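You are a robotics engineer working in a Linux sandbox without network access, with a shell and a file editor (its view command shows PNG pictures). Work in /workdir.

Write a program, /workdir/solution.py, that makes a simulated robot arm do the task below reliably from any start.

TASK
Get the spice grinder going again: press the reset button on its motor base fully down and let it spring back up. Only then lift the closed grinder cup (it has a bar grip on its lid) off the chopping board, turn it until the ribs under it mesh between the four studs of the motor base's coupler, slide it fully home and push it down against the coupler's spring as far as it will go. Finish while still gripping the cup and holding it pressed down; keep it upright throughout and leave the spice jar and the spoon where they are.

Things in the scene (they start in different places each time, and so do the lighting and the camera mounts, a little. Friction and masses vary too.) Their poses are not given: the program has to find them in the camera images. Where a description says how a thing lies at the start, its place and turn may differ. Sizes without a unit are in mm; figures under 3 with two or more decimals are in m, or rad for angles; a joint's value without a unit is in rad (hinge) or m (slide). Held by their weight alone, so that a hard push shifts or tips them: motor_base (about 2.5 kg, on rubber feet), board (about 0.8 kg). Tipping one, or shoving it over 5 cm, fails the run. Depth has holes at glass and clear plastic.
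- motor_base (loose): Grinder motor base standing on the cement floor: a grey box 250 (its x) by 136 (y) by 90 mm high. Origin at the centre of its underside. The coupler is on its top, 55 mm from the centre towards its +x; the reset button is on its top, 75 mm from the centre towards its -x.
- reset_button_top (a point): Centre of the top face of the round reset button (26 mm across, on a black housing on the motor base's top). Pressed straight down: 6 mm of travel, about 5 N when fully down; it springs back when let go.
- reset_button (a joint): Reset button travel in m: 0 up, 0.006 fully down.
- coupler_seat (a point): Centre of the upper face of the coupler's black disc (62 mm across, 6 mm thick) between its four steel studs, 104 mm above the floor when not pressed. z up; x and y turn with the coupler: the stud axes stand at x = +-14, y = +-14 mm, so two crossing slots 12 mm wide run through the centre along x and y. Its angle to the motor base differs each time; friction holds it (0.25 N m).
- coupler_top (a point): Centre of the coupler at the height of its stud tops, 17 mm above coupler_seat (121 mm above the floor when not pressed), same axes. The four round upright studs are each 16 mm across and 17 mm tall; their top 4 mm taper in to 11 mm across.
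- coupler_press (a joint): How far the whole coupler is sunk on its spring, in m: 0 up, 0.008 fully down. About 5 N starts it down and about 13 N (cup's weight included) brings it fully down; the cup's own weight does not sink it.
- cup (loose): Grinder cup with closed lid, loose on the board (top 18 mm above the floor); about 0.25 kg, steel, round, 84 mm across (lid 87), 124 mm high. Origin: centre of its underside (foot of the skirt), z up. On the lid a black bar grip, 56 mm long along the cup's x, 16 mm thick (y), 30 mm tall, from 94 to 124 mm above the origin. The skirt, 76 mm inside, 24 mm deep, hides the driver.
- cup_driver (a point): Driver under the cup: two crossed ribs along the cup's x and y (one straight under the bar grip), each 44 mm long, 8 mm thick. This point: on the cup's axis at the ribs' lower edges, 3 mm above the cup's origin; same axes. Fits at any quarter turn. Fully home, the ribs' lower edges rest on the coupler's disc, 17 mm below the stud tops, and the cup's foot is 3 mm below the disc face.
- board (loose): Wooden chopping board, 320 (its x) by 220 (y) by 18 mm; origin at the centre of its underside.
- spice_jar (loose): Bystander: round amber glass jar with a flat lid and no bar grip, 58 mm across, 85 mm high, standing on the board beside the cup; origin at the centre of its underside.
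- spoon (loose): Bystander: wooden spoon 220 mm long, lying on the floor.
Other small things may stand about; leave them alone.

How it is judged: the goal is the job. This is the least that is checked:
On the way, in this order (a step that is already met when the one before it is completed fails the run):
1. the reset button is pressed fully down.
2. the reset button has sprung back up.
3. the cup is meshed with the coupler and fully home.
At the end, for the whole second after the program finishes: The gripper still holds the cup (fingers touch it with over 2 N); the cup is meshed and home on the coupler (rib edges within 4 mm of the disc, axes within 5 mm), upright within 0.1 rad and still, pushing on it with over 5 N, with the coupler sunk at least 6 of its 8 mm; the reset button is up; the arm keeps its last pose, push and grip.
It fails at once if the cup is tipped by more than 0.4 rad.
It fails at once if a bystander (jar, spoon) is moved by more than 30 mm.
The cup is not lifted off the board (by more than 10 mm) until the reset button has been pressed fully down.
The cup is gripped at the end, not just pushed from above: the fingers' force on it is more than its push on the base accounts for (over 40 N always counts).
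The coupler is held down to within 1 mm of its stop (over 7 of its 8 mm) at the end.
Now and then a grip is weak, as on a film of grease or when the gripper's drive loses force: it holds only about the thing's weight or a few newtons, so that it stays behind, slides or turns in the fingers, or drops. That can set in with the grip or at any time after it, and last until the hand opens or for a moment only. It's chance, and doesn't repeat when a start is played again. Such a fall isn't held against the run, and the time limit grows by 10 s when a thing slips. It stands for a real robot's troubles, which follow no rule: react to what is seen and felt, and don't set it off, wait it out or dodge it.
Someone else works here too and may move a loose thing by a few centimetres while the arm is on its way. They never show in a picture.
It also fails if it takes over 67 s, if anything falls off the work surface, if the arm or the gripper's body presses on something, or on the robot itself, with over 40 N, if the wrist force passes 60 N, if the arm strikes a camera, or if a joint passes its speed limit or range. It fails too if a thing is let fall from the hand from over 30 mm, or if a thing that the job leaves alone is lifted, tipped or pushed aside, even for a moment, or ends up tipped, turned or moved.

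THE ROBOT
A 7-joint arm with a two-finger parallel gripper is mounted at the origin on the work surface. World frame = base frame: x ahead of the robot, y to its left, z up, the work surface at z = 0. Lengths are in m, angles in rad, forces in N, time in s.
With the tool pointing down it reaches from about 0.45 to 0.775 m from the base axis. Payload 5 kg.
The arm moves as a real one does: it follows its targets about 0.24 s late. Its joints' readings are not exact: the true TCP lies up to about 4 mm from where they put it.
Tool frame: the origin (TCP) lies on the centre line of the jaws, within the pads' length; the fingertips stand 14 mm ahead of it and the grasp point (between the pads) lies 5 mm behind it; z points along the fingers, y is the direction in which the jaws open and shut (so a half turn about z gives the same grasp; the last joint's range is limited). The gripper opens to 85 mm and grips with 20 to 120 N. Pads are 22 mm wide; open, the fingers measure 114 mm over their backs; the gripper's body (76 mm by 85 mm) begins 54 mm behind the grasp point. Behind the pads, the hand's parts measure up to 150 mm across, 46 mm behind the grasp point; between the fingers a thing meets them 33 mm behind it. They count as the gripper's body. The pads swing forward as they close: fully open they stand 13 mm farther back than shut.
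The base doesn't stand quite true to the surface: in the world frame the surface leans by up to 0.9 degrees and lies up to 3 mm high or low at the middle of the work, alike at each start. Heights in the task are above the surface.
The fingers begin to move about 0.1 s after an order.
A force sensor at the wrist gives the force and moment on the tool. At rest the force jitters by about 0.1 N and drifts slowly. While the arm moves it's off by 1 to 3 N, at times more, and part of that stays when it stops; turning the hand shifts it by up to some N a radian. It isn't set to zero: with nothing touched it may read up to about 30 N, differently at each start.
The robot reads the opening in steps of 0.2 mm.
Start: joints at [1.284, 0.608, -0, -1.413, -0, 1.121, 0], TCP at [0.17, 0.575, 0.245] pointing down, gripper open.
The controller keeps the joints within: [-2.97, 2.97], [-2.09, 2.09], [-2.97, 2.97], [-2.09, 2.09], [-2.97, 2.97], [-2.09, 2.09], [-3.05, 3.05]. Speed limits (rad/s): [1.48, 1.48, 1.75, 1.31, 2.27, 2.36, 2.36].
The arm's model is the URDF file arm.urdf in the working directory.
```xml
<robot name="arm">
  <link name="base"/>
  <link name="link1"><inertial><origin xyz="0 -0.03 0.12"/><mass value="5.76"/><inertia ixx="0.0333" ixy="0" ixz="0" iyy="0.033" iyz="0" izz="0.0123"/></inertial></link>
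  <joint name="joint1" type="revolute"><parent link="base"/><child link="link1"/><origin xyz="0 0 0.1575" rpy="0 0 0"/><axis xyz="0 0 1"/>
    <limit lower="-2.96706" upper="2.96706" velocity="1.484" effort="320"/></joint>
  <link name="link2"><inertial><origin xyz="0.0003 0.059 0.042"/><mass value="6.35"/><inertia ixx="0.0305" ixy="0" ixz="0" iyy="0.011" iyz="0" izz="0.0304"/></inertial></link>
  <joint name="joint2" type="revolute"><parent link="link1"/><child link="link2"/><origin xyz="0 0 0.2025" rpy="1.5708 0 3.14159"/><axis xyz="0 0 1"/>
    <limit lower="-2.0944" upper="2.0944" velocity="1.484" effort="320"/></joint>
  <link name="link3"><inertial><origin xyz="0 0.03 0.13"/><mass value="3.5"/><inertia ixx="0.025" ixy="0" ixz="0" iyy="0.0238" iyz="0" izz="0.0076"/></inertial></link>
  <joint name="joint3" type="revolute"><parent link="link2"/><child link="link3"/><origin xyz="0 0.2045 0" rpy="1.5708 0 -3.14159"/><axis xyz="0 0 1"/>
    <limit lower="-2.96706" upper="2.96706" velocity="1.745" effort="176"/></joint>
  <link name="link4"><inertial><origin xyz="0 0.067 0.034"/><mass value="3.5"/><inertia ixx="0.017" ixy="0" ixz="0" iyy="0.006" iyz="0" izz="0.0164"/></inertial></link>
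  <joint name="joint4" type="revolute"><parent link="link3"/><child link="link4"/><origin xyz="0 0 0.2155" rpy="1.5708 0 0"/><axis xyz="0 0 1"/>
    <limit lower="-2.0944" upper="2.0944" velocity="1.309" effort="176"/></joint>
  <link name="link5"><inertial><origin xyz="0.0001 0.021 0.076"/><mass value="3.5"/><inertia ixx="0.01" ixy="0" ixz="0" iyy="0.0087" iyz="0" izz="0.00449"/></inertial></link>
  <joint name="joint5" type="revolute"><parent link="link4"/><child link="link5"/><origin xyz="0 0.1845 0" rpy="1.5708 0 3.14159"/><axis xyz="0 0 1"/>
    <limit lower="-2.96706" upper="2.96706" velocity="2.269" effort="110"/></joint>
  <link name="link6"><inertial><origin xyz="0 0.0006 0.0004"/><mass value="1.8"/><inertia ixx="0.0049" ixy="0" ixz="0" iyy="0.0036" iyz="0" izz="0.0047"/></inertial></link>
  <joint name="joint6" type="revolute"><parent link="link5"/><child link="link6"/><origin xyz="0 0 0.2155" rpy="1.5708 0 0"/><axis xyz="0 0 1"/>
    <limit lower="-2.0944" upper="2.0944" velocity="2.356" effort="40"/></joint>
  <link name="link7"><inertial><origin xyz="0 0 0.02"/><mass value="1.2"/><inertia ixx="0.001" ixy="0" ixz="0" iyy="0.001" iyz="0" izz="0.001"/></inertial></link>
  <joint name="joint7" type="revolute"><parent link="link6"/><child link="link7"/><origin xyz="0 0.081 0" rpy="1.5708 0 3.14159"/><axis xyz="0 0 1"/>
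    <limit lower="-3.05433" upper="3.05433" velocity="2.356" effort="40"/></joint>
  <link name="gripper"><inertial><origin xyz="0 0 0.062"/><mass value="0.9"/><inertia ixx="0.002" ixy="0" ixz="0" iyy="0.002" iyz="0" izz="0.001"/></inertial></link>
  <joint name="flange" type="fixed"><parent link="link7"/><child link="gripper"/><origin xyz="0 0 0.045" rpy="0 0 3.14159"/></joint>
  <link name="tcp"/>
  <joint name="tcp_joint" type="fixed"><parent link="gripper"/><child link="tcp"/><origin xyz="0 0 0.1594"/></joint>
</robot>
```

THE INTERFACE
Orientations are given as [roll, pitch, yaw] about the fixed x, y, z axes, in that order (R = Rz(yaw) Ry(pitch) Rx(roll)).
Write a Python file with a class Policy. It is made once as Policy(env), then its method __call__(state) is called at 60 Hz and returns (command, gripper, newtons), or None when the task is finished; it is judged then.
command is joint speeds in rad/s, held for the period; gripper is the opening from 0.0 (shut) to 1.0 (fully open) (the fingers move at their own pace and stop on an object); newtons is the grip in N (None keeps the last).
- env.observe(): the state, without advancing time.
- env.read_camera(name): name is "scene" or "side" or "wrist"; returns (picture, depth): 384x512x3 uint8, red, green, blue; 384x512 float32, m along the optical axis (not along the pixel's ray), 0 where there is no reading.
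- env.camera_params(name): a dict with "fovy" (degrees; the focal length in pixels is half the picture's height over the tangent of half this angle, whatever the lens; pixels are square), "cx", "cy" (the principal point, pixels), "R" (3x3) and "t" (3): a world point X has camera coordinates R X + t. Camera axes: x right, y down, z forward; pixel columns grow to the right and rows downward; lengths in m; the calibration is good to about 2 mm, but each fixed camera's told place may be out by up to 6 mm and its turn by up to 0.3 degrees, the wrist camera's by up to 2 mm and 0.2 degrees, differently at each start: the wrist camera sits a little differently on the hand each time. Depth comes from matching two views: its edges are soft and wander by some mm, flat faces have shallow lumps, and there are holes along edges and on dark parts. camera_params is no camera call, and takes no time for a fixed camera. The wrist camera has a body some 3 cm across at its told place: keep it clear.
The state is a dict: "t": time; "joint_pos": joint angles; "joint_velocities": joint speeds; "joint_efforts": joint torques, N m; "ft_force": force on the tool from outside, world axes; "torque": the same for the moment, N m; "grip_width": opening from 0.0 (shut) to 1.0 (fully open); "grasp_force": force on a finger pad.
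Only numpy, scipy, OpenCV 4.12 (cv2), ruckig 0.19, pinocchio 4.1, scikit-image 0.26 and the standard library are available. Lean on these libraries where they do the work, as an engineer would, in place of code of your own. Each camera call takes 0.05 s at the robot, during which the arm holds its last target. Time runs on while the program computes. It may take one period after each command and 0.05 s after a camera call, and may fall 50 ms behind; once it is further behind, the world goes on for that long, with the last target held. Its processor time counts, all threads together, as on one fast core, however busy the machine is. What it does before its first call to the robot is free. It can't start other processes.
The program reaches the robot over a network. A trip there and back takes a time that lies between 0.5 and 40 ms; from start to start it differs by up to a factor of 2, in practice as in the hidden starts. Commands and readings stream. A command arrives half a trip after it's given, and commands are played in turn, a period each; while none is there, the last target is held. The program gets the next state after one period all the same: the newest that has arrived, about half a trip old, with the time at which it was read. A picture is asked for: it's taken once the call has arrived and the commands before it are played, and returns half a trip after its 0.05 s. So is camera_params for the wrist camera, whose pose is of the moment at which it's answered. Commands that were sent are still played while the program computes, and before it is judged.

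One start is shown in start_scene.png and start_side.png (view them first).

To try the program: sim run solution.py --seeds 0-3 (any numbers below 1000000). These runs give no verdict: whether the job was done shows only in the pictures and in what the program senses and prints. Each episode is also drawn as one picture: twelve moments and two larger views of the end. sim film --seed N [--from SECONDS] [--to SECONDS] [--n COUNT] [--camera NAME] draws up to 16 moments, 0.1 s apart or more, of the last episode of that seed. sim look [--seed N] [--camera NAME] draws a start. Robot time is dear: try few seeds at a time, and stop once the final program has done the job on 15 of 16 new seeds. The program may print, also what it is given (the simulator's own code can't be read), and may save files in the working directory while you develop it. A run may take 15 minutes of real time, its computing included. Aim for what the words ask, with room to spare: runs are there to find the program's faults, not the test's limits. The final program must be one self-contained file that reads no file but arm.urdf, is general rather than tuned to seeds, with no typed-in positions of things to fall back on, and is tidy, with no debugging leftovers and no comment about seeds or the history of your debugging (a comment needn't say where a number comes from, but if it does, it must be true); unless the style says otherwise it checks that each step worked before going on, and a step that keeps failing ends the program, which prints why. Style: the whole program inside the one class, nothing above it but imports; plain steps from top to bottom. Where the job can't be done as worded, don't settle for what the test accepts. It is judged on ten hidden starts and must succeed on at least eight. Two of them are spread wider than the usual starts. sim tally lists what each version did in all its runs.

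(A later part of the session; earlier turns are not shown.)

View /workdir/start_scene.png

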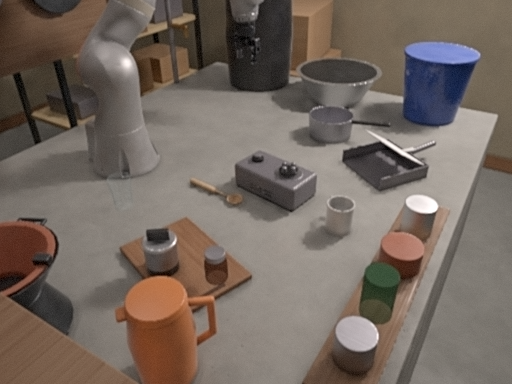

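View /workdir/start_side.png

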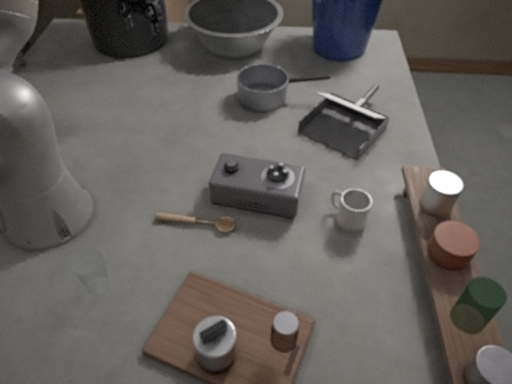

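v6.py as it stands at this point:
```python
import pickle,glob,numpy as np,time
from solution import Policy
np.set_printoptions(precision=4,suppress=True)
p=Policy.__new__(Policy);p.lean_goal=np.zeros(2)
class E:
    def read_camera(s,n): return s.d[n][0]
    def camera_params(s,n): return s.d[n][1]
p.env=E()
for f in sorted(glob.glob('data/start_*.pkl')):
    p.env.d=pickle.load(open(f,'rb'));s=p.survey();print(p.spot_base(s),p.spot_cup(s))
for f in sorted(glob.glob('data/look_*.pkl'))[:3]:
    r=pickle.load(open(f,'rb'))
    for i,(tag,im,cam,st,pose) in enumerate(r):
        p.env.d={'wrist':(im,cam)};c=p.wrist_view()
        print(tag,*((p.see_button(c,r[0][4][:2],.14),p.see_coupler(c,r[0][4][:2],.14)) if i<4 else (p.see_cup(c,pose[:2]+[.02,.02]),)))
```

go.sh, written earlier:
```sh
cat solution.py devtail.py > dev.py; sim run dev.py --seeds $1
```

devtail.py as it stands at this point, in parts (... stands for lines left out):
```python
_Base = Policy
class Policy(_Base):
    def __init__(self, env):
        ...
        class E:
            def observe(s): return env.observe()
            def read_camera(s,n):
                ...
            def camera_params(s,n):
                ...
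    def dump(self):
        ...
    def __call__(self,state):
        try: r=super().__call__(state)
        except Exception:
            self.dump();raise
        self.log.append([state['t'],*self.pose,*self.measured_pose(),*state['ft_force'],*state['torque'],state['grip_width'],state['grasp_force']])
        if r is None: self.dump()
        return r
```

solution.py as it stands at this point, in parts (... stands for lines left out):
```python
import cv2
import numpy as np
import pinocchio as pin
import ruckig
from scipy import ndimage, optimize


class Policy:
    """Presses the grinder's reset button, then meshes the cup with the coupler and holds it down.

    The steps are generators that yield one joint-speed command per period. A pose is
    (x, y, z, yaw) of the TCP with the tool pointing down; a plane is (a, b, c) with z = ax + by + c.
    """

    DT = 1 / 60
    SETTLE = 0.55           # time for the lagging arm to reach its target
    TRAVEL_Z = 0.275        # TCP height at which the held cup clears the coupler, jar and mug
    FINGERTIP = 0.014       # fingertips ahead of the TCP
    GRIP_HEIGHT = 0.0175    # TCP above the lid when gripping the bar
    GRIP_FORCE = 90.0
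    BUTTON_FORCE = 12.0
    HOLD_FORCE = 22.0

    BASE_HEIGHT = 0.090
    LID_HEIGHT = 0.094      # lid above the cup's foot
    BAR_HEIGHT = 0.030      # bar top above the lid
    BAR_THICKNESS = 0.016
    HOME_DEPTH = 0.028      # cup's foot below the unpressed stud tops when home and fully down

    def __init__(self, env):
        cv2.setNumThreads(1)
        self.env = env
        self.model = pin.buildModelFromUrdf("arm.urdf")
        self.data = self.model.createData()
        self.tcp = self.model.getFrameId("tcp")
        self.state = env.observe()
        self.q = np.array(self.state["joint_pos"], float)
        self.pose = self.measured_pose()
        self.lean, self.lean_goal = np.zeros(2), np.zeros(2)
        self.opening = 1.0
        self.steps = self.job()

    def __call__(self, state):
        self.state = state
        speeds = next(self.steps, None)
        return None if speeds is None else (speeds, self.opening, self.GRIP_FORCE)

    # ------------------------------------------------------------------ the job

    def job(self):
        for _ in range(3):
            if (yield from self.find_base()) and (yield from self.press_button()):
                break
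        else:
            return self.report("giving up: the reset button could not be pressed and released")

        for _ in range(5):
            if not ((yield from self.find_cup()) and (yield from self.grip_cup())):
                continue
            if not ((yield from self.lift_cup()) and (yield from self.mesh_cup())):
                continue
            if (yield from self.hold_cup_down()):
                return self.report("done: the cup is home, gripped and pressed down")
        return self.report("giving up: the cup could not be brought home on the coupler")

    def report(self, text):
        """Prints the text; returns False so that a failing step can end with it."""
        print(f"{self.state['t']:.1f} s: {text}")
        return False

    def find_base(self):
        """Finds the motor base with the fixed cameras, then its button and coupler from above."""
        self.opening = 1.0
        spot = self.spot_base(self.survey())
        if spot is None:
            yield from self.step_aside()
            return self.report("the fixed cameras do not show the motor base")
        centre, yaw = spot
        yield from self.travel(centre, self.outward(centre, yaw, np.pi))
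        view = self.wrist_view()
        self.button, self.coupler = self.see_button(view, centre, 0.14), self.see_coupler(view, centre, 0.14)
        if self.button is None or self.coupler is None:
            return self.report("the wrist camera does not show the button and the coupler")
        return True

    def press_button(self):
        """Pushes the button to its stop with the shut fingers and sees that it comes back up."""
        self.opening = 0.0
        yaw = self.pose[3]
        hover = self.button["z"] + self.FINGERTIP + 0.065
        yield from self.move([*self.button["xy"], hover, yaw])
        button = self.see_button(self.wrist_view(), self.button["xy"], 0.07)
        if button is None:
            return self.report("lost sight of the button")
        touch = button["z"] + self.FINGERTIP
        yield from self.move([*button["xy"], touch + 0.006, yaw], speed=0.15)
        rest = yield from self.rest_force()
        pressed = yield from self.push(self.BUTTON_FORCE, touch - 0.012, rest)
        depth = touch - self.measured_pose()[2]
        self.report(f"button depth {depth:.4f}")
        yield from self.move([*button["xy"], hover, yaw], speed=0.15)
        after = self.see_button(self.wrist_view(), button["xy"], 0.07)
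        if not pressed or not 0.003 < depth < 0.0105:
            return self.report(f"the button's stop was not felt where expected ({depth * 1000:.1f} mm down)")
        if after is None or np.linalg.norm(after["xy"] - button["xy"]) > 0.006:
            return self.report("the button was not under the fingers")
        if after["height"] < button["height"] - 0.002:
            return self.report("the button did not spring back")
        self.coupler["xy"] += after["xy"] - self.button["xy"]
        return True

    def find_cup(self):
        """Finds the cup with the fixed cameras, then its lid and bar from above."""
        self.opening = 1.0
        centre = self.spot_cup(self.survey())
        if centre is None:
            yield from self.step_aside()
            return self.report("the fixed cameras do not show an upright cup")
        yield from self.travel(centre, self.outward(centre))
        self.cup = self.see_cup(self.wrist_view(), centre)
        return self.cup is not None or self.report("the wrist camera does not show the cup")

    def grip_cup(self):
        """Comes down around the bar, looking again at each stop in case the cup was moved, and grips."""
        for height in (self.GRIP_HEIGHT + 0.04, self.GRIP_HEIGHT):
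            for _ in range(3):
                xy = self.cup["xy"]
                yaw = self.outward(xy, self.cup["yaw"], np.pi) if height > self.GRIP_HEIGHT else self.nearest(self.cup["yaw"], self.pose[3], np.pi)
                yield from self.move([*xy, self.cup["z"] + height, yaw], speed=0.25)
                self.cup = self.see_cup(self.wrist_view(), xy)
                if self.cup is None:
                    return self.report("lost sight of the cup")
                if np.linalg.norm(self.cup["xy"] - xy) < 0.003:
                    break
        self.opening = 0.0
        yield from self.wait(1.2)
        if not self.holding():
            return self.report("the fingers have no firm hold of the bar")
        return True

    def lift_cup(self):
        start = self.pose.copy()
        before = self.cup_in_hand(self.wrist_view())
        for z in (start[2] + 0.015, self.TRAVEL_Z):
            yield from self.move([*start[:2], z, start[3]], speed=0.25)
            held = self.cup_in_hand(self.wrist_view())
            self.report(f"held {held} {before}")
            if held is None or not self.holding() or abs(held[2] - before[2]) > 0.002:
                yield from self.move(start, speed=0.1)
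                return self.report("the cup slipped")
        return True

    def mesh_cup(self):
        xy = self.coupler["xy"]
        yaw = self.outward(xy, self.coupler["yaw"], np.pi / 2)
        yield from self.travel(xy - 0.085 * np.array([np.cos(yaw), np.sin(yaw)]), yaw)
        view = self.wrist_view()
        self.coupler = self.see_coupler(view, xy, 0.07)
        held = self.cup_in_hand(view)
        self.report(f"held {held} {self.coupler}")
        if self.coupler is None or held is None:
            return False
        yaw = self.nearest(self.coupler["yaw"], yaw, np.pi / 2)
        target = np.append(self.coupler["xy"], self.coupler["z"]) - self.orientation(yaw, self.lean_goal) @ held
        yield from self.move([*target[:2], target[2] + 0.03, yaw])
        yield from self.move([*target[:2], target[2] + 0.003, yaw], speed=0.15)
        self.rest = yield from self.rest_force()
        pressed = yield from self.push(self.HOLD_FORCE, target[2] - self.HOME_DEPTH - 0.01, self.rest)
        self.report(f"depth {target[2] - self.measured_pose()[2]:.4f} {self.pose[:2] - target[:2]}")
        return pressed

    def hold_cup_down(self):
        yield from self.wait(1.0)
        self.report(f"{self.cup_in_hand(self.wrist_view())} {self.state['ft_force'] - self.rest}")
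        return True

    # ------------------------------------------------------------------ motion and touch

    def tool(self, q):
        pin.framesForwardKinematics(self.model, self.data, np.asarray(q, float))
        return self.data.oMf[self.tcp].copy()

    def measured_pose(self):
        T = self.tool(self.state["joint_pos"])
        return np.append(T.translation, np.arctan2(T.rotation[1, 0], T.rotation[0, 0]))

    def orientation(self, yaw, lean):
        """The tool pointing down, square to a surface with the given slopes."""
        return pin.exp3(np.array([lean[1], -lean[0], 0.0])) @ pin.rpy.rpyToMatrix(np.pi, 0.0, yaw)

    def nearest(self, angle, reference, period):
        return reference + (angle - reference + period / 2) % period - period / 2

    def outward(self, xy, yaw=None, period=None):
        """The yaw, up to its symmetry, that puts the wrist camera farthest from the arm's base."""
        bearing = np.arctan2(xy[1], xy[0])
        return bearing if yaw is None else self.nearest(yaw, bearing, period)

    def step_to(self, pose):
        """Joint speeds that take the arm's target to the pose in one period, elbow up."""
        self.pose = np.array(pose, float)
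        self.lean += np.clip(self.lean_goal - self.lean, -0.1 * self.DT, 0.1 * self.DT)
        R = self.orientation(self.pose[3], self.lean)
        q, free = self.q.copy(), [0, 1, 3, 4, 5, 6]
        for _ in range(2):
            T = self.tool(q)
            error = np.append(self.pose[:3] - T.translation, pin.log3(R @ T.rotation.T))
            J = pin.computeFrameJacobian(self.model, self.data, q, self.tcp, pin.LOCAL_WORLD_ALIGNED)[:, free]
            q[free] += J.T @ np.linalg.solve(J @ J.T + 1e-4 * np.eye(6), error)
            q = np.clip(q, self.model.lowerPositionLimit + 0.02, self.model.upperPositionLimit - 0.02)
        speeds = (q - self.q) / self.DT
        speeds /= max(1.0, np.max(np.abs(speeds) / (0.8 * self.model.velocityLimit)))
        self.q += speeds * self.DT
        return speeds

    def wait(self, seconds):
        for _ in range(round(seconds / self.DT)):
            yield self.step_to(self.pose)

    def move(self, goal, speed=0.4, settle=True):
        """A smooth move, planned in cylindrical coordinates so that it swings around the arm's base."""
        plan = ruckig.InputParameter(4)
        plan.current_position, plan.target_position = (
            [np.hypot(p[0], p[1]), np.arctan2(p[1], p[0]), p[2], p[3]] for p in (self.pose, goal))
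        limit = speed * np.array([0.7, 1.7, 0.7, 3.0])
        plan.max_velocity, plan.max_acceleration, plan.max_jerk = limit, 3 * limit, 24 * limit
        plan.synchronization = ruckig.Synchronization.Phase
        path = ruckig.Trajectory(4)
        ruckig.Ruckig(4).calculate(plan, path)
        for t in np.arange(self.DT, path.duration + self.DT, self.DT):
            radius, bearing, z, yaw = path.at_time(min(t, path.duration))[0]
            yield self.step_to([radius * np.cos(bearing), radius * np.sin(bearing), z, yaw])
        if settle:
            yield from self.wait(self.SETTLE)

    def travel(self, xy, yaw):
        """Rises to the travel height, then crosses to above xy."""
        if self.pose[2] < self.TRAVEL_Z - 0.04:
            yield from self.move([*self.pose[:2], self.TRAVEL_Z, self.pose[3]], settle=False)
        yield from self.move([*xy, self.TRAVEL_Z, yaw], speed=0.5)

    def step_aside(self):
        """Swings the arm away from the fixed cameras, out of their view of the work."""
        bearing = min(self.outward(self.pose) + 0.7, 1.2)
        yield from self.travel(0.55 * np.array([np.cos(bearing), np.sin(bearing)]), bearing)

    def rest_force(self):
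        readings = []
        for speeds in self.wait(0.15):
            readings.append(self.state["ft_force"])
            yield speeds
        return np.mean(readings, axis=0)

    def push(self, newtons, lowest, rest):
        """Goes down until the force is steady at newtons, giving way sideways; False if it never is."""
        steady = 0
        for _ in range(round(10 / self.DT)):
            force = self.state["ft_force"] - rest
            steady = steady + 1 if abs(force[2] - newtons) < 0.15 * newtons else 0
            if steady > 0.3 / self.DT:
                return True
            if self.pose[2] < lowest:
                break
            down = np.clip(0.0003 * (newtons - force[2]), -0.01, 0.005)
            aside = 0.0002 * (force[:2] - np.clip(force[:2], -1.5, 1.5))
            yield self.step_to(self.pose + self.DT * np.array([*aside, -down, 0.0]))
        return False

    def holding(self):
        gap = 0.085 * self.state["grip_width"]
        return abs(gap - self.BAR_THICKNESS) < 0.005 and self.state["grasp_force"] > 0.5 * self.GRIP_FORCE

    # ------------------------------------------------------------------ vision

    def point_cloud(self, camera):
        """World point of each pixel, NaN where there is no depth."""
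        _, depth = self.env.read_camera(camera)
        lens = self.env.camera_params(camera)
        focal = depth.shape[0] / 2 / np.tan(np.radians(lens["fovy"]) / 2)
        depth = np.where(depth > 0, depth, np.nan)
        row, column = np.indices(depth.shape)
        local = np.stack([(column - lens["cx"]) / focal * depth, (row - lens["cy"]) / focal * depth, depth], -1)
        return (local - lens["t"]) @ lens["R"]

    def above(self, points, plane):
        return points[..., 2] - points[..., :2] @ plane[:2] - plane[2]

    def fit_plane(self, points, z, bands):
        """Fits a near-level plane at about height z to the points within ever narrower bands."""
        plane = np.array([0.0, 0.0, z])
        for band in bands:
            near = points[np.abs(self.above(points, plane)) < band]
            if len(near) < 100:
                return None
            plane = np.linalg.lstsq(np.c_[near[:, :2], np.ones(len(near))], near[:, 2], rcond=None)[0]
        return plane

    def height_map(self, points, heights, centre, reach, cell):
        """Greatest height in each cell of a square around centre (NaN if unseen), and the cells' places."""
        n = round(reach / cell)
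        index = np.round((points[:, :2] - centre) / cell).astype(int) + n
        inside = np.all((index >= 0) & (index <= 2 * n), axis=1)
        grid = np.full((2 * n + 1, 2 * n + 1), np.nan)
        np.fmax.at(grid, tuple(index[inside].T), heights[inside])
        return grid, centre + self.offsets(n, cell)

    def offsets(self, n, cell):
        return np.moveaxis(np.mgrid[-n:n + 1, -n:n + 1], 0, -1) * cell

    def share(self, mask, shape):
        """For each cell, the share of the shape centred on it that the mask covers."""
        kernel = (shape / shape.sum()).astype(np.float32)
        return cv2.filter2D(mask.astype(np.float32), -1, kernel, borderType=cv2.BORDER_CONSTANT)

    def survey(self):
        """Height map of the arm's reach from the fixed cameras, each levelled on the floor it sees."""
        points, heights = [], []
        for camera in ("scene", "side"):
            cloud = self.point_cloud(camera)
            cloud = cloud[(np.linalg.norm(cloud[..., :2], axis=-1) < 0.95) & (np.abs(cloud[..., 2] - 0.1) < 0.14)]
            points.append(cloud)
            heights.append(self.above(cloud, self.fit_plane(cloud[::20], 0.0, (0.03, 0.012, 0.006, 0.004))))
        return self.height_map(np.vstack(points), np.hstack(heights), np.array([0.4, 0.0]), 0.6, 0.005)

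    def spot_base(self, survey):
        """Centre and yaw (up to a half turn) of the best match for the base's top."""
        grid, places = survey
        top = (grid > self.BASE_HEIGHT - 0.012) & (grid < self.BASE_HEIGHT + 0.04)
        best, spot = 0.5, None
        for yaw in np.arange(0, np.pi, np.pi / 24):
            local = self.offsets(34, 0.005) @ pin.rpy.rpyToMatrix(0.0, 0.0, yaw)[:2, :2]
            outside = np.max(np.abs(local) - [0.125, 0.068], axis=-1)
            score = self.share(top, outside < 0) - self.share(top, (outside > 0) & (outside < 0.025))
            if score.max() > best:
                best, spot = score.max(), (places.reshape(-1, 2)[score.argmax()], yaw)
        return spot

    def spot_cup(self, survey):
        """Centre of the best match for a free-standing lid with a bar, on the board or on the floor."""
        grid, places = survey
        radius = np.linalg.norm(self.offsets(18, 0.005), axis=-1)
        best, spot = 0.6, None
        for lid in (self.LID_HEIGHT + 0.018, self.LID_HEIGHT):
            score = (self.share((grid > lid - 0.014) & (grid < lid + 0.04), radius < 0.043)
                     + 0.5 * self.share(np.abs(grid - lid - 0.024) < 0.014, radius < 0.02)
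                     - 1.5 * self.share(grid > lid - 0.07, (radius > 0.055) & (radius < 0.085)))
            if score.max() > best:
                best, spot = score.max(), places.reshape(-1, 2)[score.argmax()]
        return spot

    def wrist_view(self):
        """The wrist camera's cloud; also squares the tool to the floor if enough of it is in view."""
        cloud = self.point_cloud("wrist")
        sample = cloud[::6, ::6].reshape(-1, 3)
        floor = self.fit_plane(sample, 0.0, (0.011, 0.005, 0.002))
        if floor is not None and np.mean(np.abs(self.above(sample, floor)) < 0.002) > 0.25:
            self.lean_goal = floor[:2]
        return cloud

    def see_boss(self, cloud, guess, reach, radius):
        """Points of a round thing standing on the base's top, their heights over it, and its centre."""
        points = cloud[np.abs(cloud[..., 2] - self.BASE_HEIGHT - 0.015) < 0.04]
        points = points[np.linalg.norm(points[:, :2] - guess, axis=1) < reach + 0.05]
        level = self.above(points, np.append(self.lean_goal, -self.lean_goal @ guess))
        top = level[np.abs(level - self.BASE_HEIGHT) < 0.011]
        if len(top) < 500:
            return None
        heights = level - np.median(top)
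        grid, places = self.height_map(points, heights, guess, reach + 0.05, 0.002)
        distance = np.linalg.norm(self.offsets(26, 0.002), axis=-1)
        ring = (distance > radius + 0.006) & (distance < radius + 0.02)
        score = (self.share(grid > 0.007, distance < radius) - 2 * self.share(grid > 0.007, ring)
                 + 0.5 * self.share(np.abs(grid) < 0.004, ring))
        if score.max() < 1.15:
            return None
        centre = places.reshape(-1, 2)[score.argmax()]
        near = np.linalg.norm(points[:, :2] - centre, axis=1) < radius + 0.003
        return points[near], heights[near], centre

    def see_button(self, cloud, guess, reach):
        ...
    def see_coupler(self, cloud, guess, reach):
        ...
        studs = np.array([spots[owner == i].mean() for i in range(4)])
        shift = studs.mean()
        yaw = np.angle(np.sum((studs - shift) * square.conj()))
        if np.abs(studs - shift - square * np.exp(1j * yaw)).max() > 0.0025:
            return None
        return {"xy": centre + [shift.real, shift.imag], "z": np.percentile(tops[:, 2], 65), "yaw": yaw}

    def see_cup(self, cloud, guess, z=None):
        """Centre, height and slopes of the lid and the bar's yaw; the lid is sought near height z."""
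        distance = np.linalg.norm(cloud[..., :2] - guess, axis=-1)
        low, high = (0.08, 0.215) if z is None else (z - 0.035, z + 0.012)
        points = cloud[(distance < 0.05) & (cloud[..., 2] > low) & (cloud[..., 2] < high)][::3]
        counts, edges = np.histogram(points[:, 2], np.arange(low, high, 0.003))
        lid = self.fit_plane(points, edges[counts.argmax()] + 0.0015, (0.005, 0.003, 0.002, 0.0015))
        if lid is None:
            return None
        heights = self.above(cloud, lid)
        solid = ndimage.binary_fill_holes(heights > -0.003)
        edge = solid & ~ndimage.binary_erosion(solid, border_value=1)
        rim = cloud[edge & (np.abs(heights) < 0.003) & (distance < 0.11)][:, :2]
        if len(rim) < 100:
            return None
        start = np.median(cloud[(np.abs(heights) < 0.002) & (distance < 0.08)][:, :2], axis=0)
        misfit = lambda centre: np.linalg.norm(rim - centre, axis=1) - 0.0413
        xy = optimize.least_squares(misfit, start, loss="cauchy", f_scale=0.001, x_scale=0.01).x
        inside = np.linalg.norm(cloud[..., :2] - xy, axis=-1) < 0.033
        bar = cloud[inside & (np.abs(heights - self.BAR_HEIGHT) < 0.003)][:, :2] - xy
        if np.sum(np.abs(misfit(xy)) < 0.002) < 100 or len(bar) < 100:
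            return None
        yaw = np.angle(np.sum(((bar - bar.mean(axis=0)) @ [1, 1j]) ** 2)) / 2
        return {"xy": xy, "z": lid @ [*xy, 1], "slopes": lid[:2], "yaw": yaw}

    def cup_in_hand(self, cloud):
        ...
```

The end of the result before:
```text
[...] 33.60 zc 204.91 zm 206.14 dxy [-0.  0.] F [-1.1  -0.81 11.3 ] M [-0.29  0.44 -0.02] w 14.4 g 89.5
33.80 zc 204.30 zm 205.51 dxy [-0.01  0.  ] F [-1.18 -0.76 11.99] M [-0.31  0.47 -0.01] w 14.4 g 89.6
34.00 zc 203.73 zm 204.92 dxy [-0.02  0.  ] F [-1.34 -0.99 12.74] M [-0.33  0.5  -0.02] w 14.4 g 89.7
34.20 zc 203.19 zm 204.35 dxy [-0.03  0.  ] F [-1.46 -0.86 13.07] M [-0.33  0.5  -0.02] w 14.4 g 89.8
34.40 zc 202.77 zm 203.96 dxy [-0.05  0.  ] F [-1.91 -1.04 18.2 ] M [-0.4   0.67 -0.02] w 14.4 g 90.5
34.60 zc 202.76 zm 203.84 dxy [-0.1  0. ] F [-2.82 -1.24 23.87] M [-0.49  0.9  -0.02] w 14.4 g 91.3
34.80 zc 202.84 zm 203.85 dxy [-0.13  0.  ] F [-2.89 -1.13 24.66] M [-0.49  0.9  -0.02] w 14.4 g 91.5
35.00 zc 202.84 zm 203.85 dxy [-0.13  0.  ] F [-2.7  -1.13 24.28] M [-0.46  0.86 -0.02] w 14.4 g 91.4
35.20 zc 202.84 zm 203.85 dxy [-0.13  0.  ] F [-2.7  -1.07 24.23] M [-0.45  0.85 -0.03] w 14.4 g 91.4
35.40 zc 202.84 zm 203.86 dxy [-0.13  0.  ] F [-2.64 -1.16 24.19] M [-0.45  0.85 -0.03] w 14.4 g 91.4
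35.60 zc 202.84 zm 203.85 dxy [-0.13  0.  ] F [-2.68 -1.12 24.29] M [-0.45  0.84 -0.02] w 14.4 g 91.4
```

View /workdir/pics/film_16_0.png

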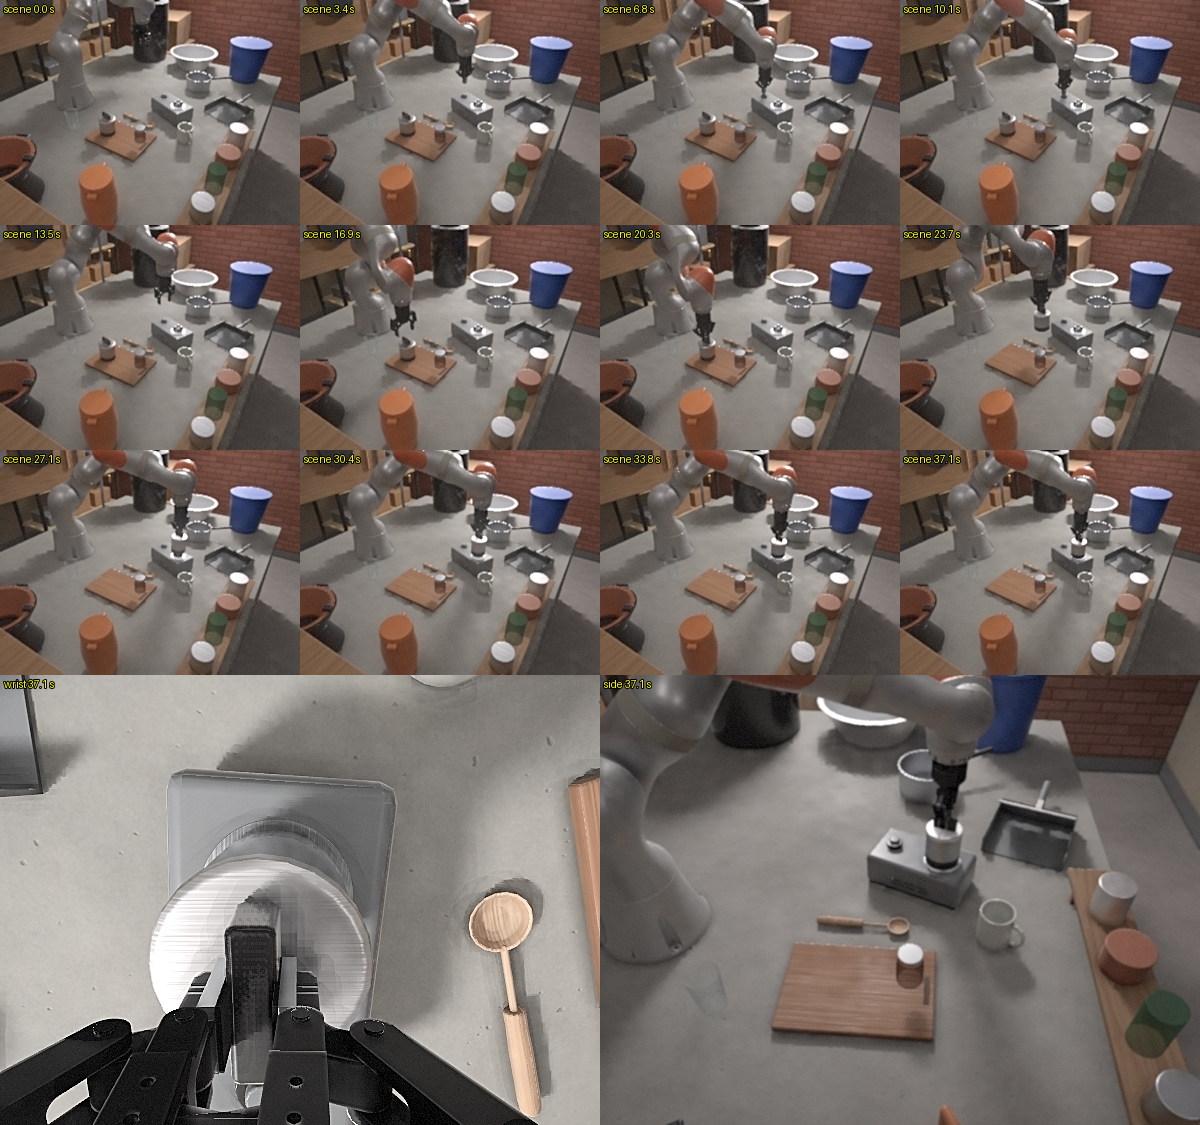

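```bash
cd /workdir; cat > edit1.py <<'E'
s=open('solution.py').read()
vision=s[s.index("    # ------------------------------------------------------------------ vision"):s.index("    def wrist_view(self):")]
boss=s[s.index("    def see_boss("):s.index("    def see_cup(")].replace("self.lean_goal","self.floor_slopes")
head='''import cv2
import numpy as np
import pinocchio as pin
import ruckig
from scipy import ndimage, optimize


class Policy:
    """Presses the grinder's reset button, then meshes the cup with the coupler and holds it down.

    The steps are generators that yield one joint-speed command per period and return whether
    they worked. A pose is (x, y, z, yaw, a, b): the TCP's place and turn, with the tool pointing
    down, square to a surface of slopes a and b. A plane is (a, b, c), with z = ax + by + c.
    """

    DT = 1 / 60
    SETTLE = 0.55           # time for the lagging arm to reach its target
    TRAVEL_Z = 0.275        # TCP height at which the held cup clears the coupler, the jar and the like
    FINGERTIP = 0.014       # fingertips ahead of the TCP
    GRIP_HEIGHT = 0.0175    # TCP above the lid when gripping the bar
    GRIP_FORCE = 90.0
    HOLD_FORCE = 24.0       # final push, well above the 13 N that bottoms the coupler

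    BASE_HEIGHT = 0.090
    BOARD_HEIGHT = 0.018
    LID_HEIGHT = 0.094      # lid above the cup's foot
    LID_RADIUS = 0.0413     # of the lid's flat top, as the depth camera sees it
    BAR_HEIGHT = 0.030      # bar's top above the lid
    BAR_THICKNESS = 0.016
    HOME_DEPTH = 0.020      # cup's foot below the stud tops when home
    COUPLER_TRAVEL = 0.008

    def __init__(self, env):
        cv2.setNumThreads(1)
        self.env = env
        self.model = pin.buildModelFromUrdf("arm.urdf")
        self.data = self.model.createData()
        self.tcp = self.model.getFrameId("tcp")
        self.state = env.observe()
        self.q = np.array(self.state["joint_pos"], float)
        start = self.tool(self.q)
        self.pose = np.array([*start.translation, np.arctan2(start.rotation[1, 0], start.rotation[0, 0]), 0, 0])
        self.opening = 1.0
        self.floor_slopes = np.zeros(2)
        self.button = self.coupler = self.cup = None    # as last seen by the wrist camera
        self.cup_place = None                           # where the cup was last seen or felt
        self.grasp = None                               # the cup in the tool frame when it was gripped
        self.rest = None                                # force reading with nothing touched
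        self.steps = self.job()

    def __call__(self, state):
        self.state = state
        if self.holding():
            self.cup_place = self.tool().translation[:2]
        speeds = next(self.steps, None)
        return None if speeds is None else (speeds, self.opening, self.GRIP_FORCE)

    # ------------------------------------------------------------------ the job

    def job(self):
        for _ in range(3):
            if (yield from self.find_base()) and (yield from self.press_button()):
                break
        else:
            return self.report("giving up: the reset button could not be pressed and released")

        for _ in range(5):
            if not (yield from self.find_cup()):
                continue
            if not (yield from self.grip_cup()):
                continue
            if not self.cup_is_home():
                if not (yield from self.lift_cup()):
                    continue
                if not (yield from self.mesh_cup()):
                    if self.holding():
                        return self.report("giving up: the cup does not mesh with the coupler")
                    continue
            if (yield from self.press_cup_down()):
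                return self.report("done: the cup is home, gripped and pressed down")
        return self.report("giving up: the cup could not be gripped and brought home")

    def report(self, text):
        """Prints the text. Returns False, so that a failing step can end with it."""
        print(f"{self.state['t']:.1f} s: {text}")
        return False

    def find_base(self):
        """Finds the motor base with the fixed cameras, then its button and coupler from above."""
        self.opening = 1.0
        if self.button is not None or self.cup_place is not None:
            yield from self.step_aside()
        survey = self.survey()
        self.cup_place = self.spot_cup(survey)
        spot = self.spot_base(survey)
        if spot is None:
            return self.report("the fixed cameras do not show the motor base")
        centre, yaw = spot
        yield from self.travel(centre, self.nearest(yaw, self.bearing(centre), np.pi))
        cloud = self.wrist_view()
        self.button = self.see_button(cloud, centre, 0.14)
        self.coupler = self.see_coupler(cloud, centre, 0.14)
        if self.button is None or self.coupler is None:
            return self.report("the wrist camera does not show the button and the coupler")
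        return True

    def press_button(self):
        """Pushes the button to its stop with the shut fingers and sees that it comes back up."""
        self.opening = 0.0
        hover = self.button["z"] + self.FINGERTIP + 0.065
        yield from self.move(self.button["xy"], hover)
        seen = self.see_button(self.wrist_view(), self.button["xy"], 0.07)
        for _ in range(3):
            if seen is None:
                return self.report("lost sight of the button")
            button, touch = seen, seen["z"] + self.FINGERTIP
            yield from self.move(button["xy"], touch + 0.005, speed=0.2)
            yield from self.zero_force()
            touched = yield from self.feel_down(1.0, 0.010, touch - 0.006)
            top = self.tool().translation[2]
            stopped = touched and (yield from self.feel_down(9.0, 0.004, top - 0.010))
            stroke = top - self.tool().translation[2]
            yield from self.wait(0.2)
            yield from self.move(button["xy"], hover, speed=0.2)
            seen = self.see_button(self.wrist_view(), button["xy"], 0.07)
            if seen is None or np.linalg.norm(seen["xy"] - button["xy"]) > 0.008:
                self.report("the button has moved")
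            elif not stopped or stroke < 0.004:
                self.report("the button's stroke and stop were not felt")
            elif seen["height"] < self.button["height"] - 0.002:
                self.report("the button did not spring back")
            else:
                self.coupler["xy"] += seen["xy"] - self.button["xy"]
                return True
        return False

    def find_cup(self):
        """Looks for the cup where it last was; failing that, with the fixed cameras."""
        self.opening = 1.0
        if self.cup_place is None:
            yield from self.step_aside()
            self.cup_place = self.spot_cup(self.survey())
            if self.cup_place is None:
                return self.report("the fixed cameras do not show an upright cup")
        if np.linalg.norm(self.cup_place - self.pose[:2]) > 0.02:
            yield from self.travel(self.cup_place, self.bearing(self.cup_place))
        else:
            yield from self.wait(0.7)
        return self.look_at_cup()

    def look_at_cup(self):
        self.cup = self.see_cup(self.wrist_view(), self.cup_place)
        self.cup_place = None if self.cup is None else self.cup["xy"]
        return self.cup is not None or self.report("the wrist camera does not show the cup")

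    def grip_cup(self):
        """Comes down around the bar, looking again at each stop in case the cup was moved, and grips."""
        stops, yaw = [self.GRIP_HEIGHT], self.pose[3]
        if self.pose[2] > self.cup["z"] + 0.04:
            stops, yaw = [self.GRIP_HEIGHT + 0.04, self.GRIP_HEIGHT], self.bearing(self.cup["xy"])
        for height in stops:
            for _ in range(3):
                aim, yaw = self.cup["xy"], self.nearest(self.cup["yaw"], yaw, np.pi)
                leaning = np.linalg.norm(self.cup["slopes"] - self.floor_slopes) > 0.04
                slopes = self.cup["slopes"] if leaning else self.floor_slopes
                arrived = yield from self.move(aim - height * slopes, self.cup["z"] + height, yaw, slopes, speed=0.25)
                if not self.look_at_cup():
                    return False
                if arrived and np.linalg.norm(self.cup["xy"] - aim) < 0.003:
                    break
            else:
                return self.report("could not line the fingers up with the bar")
        yield from self.zero_force()
        self.opening = 0.0
        yield from self.wait(1.0)
        self.grasp = self.cup_in_hand(self.wrist_view())
        if self.grasp is None or not self.holding_firmly():
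            self.opening = 1.0
            return self.report("the fingers have no firm hold of the bar")
        return True

    def cup_is_home(self):
        foot = self.cup["z"] - self.LID_HEIGHT
        return (np.linalg.norm(self.cup["xy"] - self.coupler["xy"]) < 0.007
                and abs(self.coupler["z"] - foot - self.HOME_DEPTH) < 0.004)

    def lift_cup(self):
        """Lifts a little, then to the travel height; a cup that slips is set down again."""
        start = self.pose.copy()
        for z in (start[2] + 0.012, max(self.TRAVEL_Z, start[2] + 0.05)):
            yield from self.move(start[:2], z, slopes=start[4:], speed=0.25)
            held = self.cup_in_hand(self.wrist_view())
            if not self.holding_firmly() or self.has_slipped(held):
                break
        else:
            return True
        self.report("the cup slipped while it was lifted")
        if held is not None and self.holding():
            ground = start[2] + held["foot"][2] - self.grasp["foot"][2]
            yield from self.move(start[:2], min(ground + 0.004, z), slopes=start[4:], speed=0.25)
            yield from self.feel_down(2.0, 0.006, ground - 0.002)
        return False

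    def mesh_cup(self):
        """Lines the ribs up with the slots and slides the cup home, backing off if it lands on top."""
        for _ in range(4):
            held = yield from self.look_past_cup()
            if held is None:
                return False
            yaw = self.nearest(self.coupler["yaw"], self.pose[3], np.pi / 2)
            slopes = self.floor_slopes + (self.orientation(yaw, (0, 0)) @ held["axis"])[:2]
            x, y, z = np.append(self.coupler["xy"], self.coupler["z"]) - self.orientation(yaw, slopes) @ held["foot"]
            yield from self.move((x, y), z + 0.025, yaw, slopes)
            now = self.cup_in_hand(self.wrist_view())
            if now is None or np.linalg.norm(now["foot"] - held["foot"]) > 0.002:
                self.report("the cup slipped above the coupler")
                continue
            yield from self.zero_force()
            if (yield from self.move((x, y), z + 0.004, slopes=slopes, speed=0.15, settle=False)):
                yield from self.feel_down(8.0, 0.012, z - self.HOME_DEPTH - 0.002)
            yield from self.wait(0.3)
            self.cup = self.see_held_cup(self.wrist_view())
            if self.cup is not None and self.coupler["z"] - self.cup["z"] + self.LID_HEIGHT > self.HOME_DEPTH - 0.002:
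                return True
            self.report("the cup did not slide home")
        return False

    def look_past_cup(self):
        """Stops short of the coupler, where the wrist camera sees it beside the cup; returns the cup in hand."""
        xy = self.coupler["xy"]
        yaw = self.nearest(self.coupler["yaw"], self.bearing(xy), np.pi / 2)
        for short in (0.085, 0.12, 0.05):
            yield from self.travel(xy - short * np.array([np.cos(yaw), np.sin(yaw)]), yaw)
            cloud = self.wrist_view()
            held, coupler = self.cup_in_hand(cloud), self.see_coupler(cloud, xy, 0.07)
            if not self.holding():
                self.report("the cup was dropped")
                return None
            if held is not None and coupler is not None:
                self.coupler = coupler
                return held
        self.report("the wrist camera does not show both the held cup and the coupler")
        return None

    def press_cup_down(self):
        """Pushes the coupler to its stop and checks depth, push and grip; if any is wrong, eases off."""
        foot = self.coupler["z"] - self.HOME_DEPTH - self.COUPLER_TRAVEL
        bottom = self.tool().translation[2] + foot + self.LID_HEIGHT - self.cup["z"]
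        if (yield from self.feel_down(17.0, 0.004, bottom - 0.015)):
            for _ in range(round(1.2 / self.DT)):
                yield self.give_way(0.00008 * (self.HOLD_FORCE - self.force()[2]))
        yield from self.wait(0.3)
        cloud = self.wrist_view()
        cup, held = self.see_held_cup(cloud), self.cup_in_hand(cloud)
        yield from self.wait(0.1)
        if not self.holding_firmly() or self.has_slipped(held):
            self.report("the cup has slipped in the fingers")
        elif abs(cup["z"] - self.LID_HEIGHT - foot) > 0.0025 or self.force()[2] < 0.75 * self.HOLD_FORCE:
            self.report("the coupler is not held at its stop")
        else:
            return True
        yield from self.move(self.pose[:2], self.pose[2] + self.COUPLER_TRAVEL, slopes=self.pose[4:], speed=0.1)
        return False

    # ------------------------------------------------------------------ motion and touch

    def tool(self, q=None):
        """The tool frame at joint angles q, by default the measured ones."""
        pin.framesForwardKinematics(self.model, self.data, np.asarray(self.state["joint_pos"] if q is None else q))
        return self.data.oMf[self.tcp].copy()

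    def orientation(self, yaw, slopes):
        return pin.exp3(np.array([slopes[1], -slopes[0], 0.0])) @ pin.rpy.rpyToMatrix(np.pi, 0.0, yaw)

    def bearing(self, xy):
        """Direction from the arm's base; as a yaw it puts the last joint in the middle of its range."""
        return np.arctan2(xy[1], xy[0])

    def nearest(self, angle, reference, period):
        return reference + (angle - reference + period / 2) % period - period / 2

    def step_to(self, pose):
        """Joint speeds that take the arm's target to the pose in one period, the third joint held still."""
        self.pose = np.array(pose, float)
        rotation = self.orientation(self.pose[3], self.pose[4:])
        q, free = self.q.copy(), [0, 1, 3, 4, 5, 6]
        for _ in range(2):
            frame = self.tool(q)
            error = np.append(self.pose[:3] - frame.translation, pin.log3(rotation @ frame.rotation.T))
            J = pin.computeFrameJacobian(self.model, self.data, q, self.tcp, pin.LOCAL_WORLD_ALIGNED)[:, free]
            q[free] += J.T @ np.linalg.solve(J @ J.T + 1e-4 * np.eye(6), error)
            q = np.clip(q, self.model.lowerPositionLimit + 0.02, self.model.upperPositionLimit - 0.02)
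        speeds = (q - self.q) / self.DT
        speeds /= max(1.0, np.max(np.abs(speeds) / (0.8 * self.model.velocityLimit)))
        self.q += speeds * self.DT
        return speeds

    def wait(self, seconds):
        for _ in range(round(seconds / self.DT)):
            yield self.step_to(self.pose)

    def move(self, xy, z, yaw=None, slopes=None, speed=0.4, settle=True):
        """A smooth move that swings around the arm's base. Backs up and returns False if it lands on something."""
        goal = [*xy, z, self.pose[3] if yaw is None else yaw, *(self.floor_slopes if slopes is None else slopes)]
        plan = ruckig.InputParameter(6)
        plan.current_position, plan.target_position = (
            [np.hypot(p[0], p[1]), self.bearing(p), *p[2:]] for p in (self.pose, goal))
        limit = speed * np.array([0.7, 1.7, 0.7, 3.0, 1.5, 1.5])
        plan.max_velocity, plan.max_acceleration, plan.max_jerk = limit, 3 * limit, 24 * limit
        plan.synchronization = ruckig.Synchronization.Phase
        path = ruckig.Trajectory(6)
        ruckig.Ruckig(6).calculate(plan, path)
        bump = self.state["ft_force"][2] + 12.0
        for t in np.arange(self.DT, path.duration + self.DT + settle * self.SETTLE, self.DT):
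            if self.state["ft_force"][2] > bump:
                self.pose[:3] = self.tool().translation + [0, 0, 0.01]
                yield from self.wait(self.SETTLE)
                return self.report("touched something on the way")
            radius, bearing, *others = path.at_time(min(t, path.duration))[0]
            yield self.step_to([radius * np.cos(bearing), radius * np.sin(bearing), *others])
        return True

    def travel(self, xy, yaw):
        """Rises to the travel height, then crosses to above xy."""
        if self.pose[2] < self.TRAVEL_Z - 0.001:
            yield from self.move(self.pose[:2], self.TRAVEL_Z, slopes=self.pose[4:], settle=False)
        yield from self.move(xy, max(self.TRAVEL_Z, self.pose[2]), yaw, speed=0.5)

    def step_aside(self):
        """Swings the arm to its left, out of the fixed cameras' view of the work."""
        yield from self.travel(0.55 * np.array([np.cos(1.1), np.sin(1.1)]), 1.1)

    def zero_force(self):
        readings = []
        for speeds in self.wait(0.15):
            readings.append(self.state["ft_force"])
            yield speeds
        self.rest = np.mean(readings, axis=0)

    def force(self):
        return self.state["ft_force"] - self.rest

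    def give_way(self, down):
        """One period of going down at the given speed while yielding to sideways force."""
        side = self.force()[:2]
        aside = np.clip(0.0003 * (side - np.clip(side, -2.0, 2.0)), -0.005, 0.005)
        return self.step_to(self.pose + self.DT * np.array([*aside, -down, 0, 0, 0]))

    def feel_down(self, newtons, speed, lowest):
        """Goes down until the force passes newtons (True) or the target reaches the lowest height (False)."""
        while self.force()[2] < newtons:
            if self.pose[2] < lowest:
                return False
            yield self.give_way(speed)
        self.pose[2] += 0.15 * speed    # takes back most of the target's lead over the arm
        return True

    def holding(self):
        gap = 0.085 * self.state["grip_width"]
        return self.opening == 0 and abs(gap - self.BAR_THICKNESS) < 0.005 and self.state["grasp_force"] > 0.5

    def holding_firmly(self):
        return self.holding() and self.state["grasp_force"] > 0.6 * self.GRIP_FORCE

    def has_slipped(self, held):
        return held is None or np.linalg.norm(held["foot"] - self.grasp["foot"]) > 0.003

'''
wv='''    def wrist_view(self):
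        """The wrist camera's cloud. Also notes the floor's slopes, if enough of it is in view."""
        cloud = self.point_cloud("wrist")
        sample = cloud[::6, ::6].reshape(-1, 3)
        floor = self.fit_plane(sample, 0.0, (0.011, 0.005, 0.002))
        if floor is not None and np.mean(np.abs(self.above(sample, floor)) < 0.002) > 0.25:
            self.floor_slopes = floor[:2]
        return cloud

'''
tail='''    def see_cup(self, cloud, guess, low=0.08, high=0.225):
        """Tries the fullest levels between low and high around the guess until one is the cup's lid."""
        patch = cloud[(np.linalg.norm(cloud[..., :2] - guess, axis=-1) < 0.05)
                      & (cloud[..., 2] > low) & (cloud[..., 2] < high)][::3]
        for _ in range(3):
            counts, edges = np.histogram(patch[:, 2], np.arange(low, high, 0.003))
            lid = self.fit_plane(patch, edges[counts.argmax()] + 0.0015, (0.005, 0.003, 0.003, 0.002, 0.0015))
            if lid is None:
                return None
            on_lid = np.abs(self.above(patch, lid)) < 0.003
            cup = self.fit_cup(cloud, lid, patch[on_lid, :2].mean(axis=0))
            if cup is not None:
                return cup
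            patch = patch[~on_lid]
        return None

    def fit_cup(self, cloud, lid, start):
        """Centre, height and slopes of the lid and the bar's yaw, if that plane has a round rim and a bar."""
        heights = self.above(cloud, lid)
        solid = ndimage.binary_fill_holes(heights > -0.003)
        rim = cloud[solid & ~ndimage.binary_erosion(solid, border_value=1) & (np.abs(heights) < 0.003)][:, :2]
        rim = rim[np.linalg.norm(rim - start, axis=1) < 0.08]
        if len(rim) < 100:
            return None

        def misfit(centre):
            return np.linalg.norm(rim - centre, axis=1) - self.LID_RADIUS

        xy = start
        for tolerance in (0.005, 0.001):
            xy = optimize.least_squares(misfit, xy, loss="cauchy", f_scale=tolerance, x_scale=0.01).x
        bar = cloud[np.abs(heights - self.BAR_HEIGHT) < 0.003][:, :2] - (xy - self.BAR_HEIGHT * lid[:2])
        bar = bar[np.linalg.norm(bar, axis=1) < 0.033]
        if np.sum(np.abs(misfit(xy)) < 0.002) < 100 or len(bar) < 100:
            return None
        yaw = np.angle(np.sum(((bar - bar.mean(axis=0)) @ [1, 1j]) ** 2)) / 2
        return {"xy": xy, "z": lid @ [*xy, 1], "slopes": lid[:2], "yaw": yaw}

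    def see_held_cup(self, cloud):
        x, y, z = self.tool().translation
        return self.see_cup(cloud, np.array([x, y]), z - 0.05, z - 0.005)

    def cup_in_hand(self, cloud):
        """The held cup's upward axis and the centre of its foot, in the tool frame."""
        cup, frame = self.see_held_cup(cloud), self.tool()
        if cup is None:
            return None
        axis = frame.rotation.T @ np.append(-cup["slopes"], 1)
        axis /= np.linalg.norm(axis)
        axis[:2] -= np.clip(axis[:2], -0.01, 0.01)    # less tilt than this is the depth's lumpiness
        return {"axis": axis, "foot": frame.actInv(np.append(cup["xy"], cup["z"])) - self.LID_HEIGHT * axis}
'''
vision=vision.replace("self.LID_HEIGHT + 0.018","self.LID_HEIGHT + self.BOARD_HEIGHT")
open('solution.py','w').write(head+vision+wv+boss+tail)
E
python3 edit1.py
python3 - <<'E'
s=open('/workdir/devtail.py').read()
s=s.replace("*self.pose,*self.measured_pose(),","*self.pose[:4],*self.tool().translation,0,")
s+='''    def cup_in_hand(self,c):
        h=super().cup_in_hand(c)
        self.msgs.append(f"{self.state['t']:.1f}:"+("None" if h is None else f"{(h['foot']*1e3).round(1)}g{self.state['grasp_force']:.0f}"))
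        return h
    def feel_down(self,n,s,l):
        z=self.tool().translation[2];p=self.pose.copy()
        r=yield from super().feel_down(n,s,l)
        self.msgs.append(f"feel{n}:{r} {1e3*(z-self.tool().translation[2]):.1f}mm side{np.linalg.norm(self.pose[:2]-p[:2])*1e3:.1f}")
        return r
    def report(self,t):
        if t.startswith(('done','giving')):
            print(' | '.join(self.msgs))
            if self.rest is not None:
                c=self.see_held_cup(self.wrist_view())
                if c: print('F',self.force().round(1),'depth',round((self.coupler['z']-c['z']+.094)*1e3,1),'off',((c['xy']-self.coupler['xy'])*1e3).round(1),'r',np.linalg.norm(c['xy']).round(3))
        return super().report(t)
'''
open('/workdir/devtail.py','w').write(s)
E
sed -i 's/lean_goal/floor_slopes/' v6.py; python3 v6.py | grep cup; sh go.sh 2-7
```

```text
cup {'xy': array([ 0.573 , -0.2049]), 'z': np.float64(0.11591318204051508), 'slopes': array([-0.0107, -0.0153]), 'yaw': np.float64(-0.2429468096463217)}
cup_near {'xy': array([ 0.5736, -0.2058]), 'z': np.float64(0.11570688865013128), 'slopes': array([-0.0103, -0.0201]), 'yaw': np.float64(-0.23539135932846741)}
cup {'xy': array([ 0.413, -0.16 ]), 'z': np.float64(0.1148062000622885), 'slopes': array([-0.0049, -0.0092]), 'yaw': np.float64(-0.19099795041710008)}
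cup_near {'xy': array([ 0.4138, -0.1613]), 'z': np.float64(0.11507994478914879), 'slopes': array([-0.012 , -0.0109]), 'yaw': np.float64(-0.2045025586023418)}
cup {'xy': array([0.4598, 0.2825]), 'z': np.float64(0.1107879359916446), 'slopes': array([-0.0122, -0.0151]), 'yaw': np.float64(1.279997344019569)}
cup_near {'xy': array([0.4606, 0.2825]), 'z': np.float64(0.1108208451848635), 'slopes': array([-0.0101, -0.0196]), 'yaw': np.float64(1.2716860738665774)}
seed 2: ran (37.29 s, 0.18 s of it while the program computed)
  peaks (forces smoothed over 0.04 s; joint_speed as a share of its limit): {'wrist_N': 21.81, 'joint_speed': 0.57}; upsets: ['motor_base was moved 19 mm at 4.7 s']
  printed:
    tag 19334_51
    10.4 s: the button has moved
    feel1.0:True 6.7mm side0.0 | feel9.0:True 6.6mm side0.0 | feel1.0:True 6.7mm side0.0 | feel9.0:True 6.0mm side0.0 | 23.0:[ 6.000e-01 -1.000e-01  1.117e+02]g88 | 24.1:[ 6.000e-01 -1.000e-01  1.118e+02]g88 | 25.9:[  0.6  -0.  111.7]g88 | 27.6:[  0.5  -0.2 111.7]g88 | 29.0:[7.000e-01 1.000e-01 1.117e+02]g88 | feel8.0:False 28.5mm side0.0 | feel17.0:True 6.5mm side0.0 | 35.7:[5.000e-01 1.000e-01 1.117e+02]g91
    F [-1.9 -0.8 23.9] depth 28.1 off [1.  1.1] r 0.542
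    35.9 s: done: the cup is home, gripped and pressed down
seed 3: ran (34.0 s, 0.11 s of it while the program computed)
  peaks (forces smoothed over 0.04 s; joint_speed as a share of its limit): {'wrist_N': 21.3, 'joint_speed': 0.59}; upsets: ['motor_base was moved 25 mm at 3.1 s']
  printed:
    tag 19334_627
    feel1.0:True 7.4mm side0.0 | feel9.0:True 6.0mm side0.0 | 18.9:[  0.7  -0.2 111.6]g88 | 20.0:[  0.7  -0.2 111.6]g88 | 21.8:[  0.7  -0.2 111.6]g88 | 24.6:[ 8.000e-01 -1.000e-01  1.116e+02]g88 | 25.8:[ 7.000e-01 -1.000e-01  1.117e+02]g88 | feel8.0:False 28.6mm side0.0 | feel17.0:True 6.3mm side0.0 | 32.5:[ 6.000e-01 -1.000e-01  1.115e+02]g91
    F [-2.1  0.7 23.5] depth 27.7 off [0.5 0.5] r 0.639
    32.6 s: done: the cup is home, gripped and pressed down
seed 4: ran (31.85 s, 0.22 s of it while the program computed)
  peaks (forces smoothed over 0.04 s; joint_speed as a share of its limit): {'wrist_N': 21.66, 'joint_speed': 0.57}
  printed:
    tag 19334_1555
    feel1.0:True 6.7mm side0.0 | feel9.0:True 6.0mm side0.0 | 17.3:[  0.7  -0.3 111.9]g88 | 18.4:[  0.6  -0.3 111.9]g88 | 20.2:[  0.6  -0.2 111.9]g88 | 22.0:[  0.7  -0.3 111.9]g88 | 23.4:[  0.7  -0.3 112. ]g88 | feel8.0:False 28.5mm side0.0 | feel17.0:True 7.1mm side0.0 | 30.3:[  0.5  -0.3 111.9]g91
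    F [-1.9 -0.4 23.4] depth 28.6 off [1.  1.1] r 0.699
    30.4 s: done: the cup is home, gripped and pressed down
seed 5: ran (42.73 s, 0.38 s of it while the program computed)
  peaks (forces smoothed over 0.04 s; joint_speed as a share of its limit): {'wrist_N': 21.12, 'joint_speed': 0.57}
  printed:
    tag 19334_311
    22.1 s: the cup slipped while it was lifted
    feel1.0:True 6.3mm side0.0 | feel9.0:True 6.1mm side0.0 | 19.2:[  0.8   0.5 111.8]g89 | 20.3:[  0.6   0.3 111.8]g88 | 22.1:[  0.7   0.4 116.2]g93 | feel2.0:True 3.6mm side0.0 | 27.7:[1.000e-01 3.000e-01 1.116e+02]g89 | 28.7:[1.000e-01 3.000e-01 1.116e+02]g88 | 30.6:[1.000e-01 4.000e-01 1.116e+02]g88 | 32.9:[  0.    0.4 111.6]g88 | 34.3:[  0.3   0.2 111.7]g88 | feel8.0:False 28.6mm side0.0 | feel17.0:True 6.8mm side0.0 | 41.2:[1.000e-01 3.000e-01 1.116e+02]g91
    F [-2.2  1.6 23.8] depth 28.3 off [0.7 0.5] r 0.632
    41.4 s: done: the cup is home, gripped and pressed down
seed 6: ran (31.5 s, 0.23 s of it while the program computed)
  peaks (forces smoothed over 0.04 s; joint_speed as a share of its limit): {'wrist_N': 21.65, 'joint_speed': 0.56}
  printed:
    tag 19379_703
    feel1.0:True 8.2mm side0.0 | feel9.0:True 6.0mm side0.0 | 17.1:[  0.7   0.5 111.6]g89 | 18.1:[  0.7   0.4 111.6]g88 | 19.9:[  0.7   0.3 111.6]g88 | 22.0:[  0.8   0.2 111.7]g88 | 23.3:[  0.8   0.2 111.7]g88 | feel8.0:False 28.6mm side0.0 | feel17.0:True 6.3mm side0.0 | 30.0:[6.000e-01 1.000e-01 1.116e+02]g91
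    F [-2.2 -1.  23.4] depth 27.8 off [0.7 1.4] r 0.612
    30.1 s: done: the cup is home, gripped and pressed down
seed 7: ran (34.06 s, 0.3 s of it while the program computed)
  peaks (forces smoothed over 0.04 s; joint_speed as a share of its limit): {'wrist_N': 21.82, 'joint_speed': 0.8}
  printed:
    tag 19381_371
    feel1.0:True 7.5mm side0.0 | feel9.0:True 6.1mm side0.0 | 19.4:[  0.8  -0.6 111.7]g89 | 20.5:[  0.8  -0.6 111.7]g88 | 22.3:[  0.6  -0.7 111.7]g88 | 24.4:[  0.5  -0.6 111.7]g88 | 25.7:[  0.7  -0.8 111.7]g88 | feel8.0:False 28.6mm side0.0 | feel17.0:True 6.6mm side0.0 | 32.5:[  0.7  -0.9 111.7]g91
    F [-2.5  1.  23.5] depth 28.1 off [0.9 1. ] r 0.641
    32.7 s: done: the cup is home, gripped and pressed down
seed 2 drawn, picture: /workdir/pics/film_22_2.png
seed 3 drawn, picture: /workdir/pics/film_22_3.png
seed 4 drawn, picture: /workdir/pics/film_22_4.png
seed 5 drawn, picture: /workdir/pics/film_22_5.png
seed 6 drawn, picture: /workdir/pics/film_22_6.png
seed 7 drawn, picture: /workdir/pics/film_22_7.png
6 run
```

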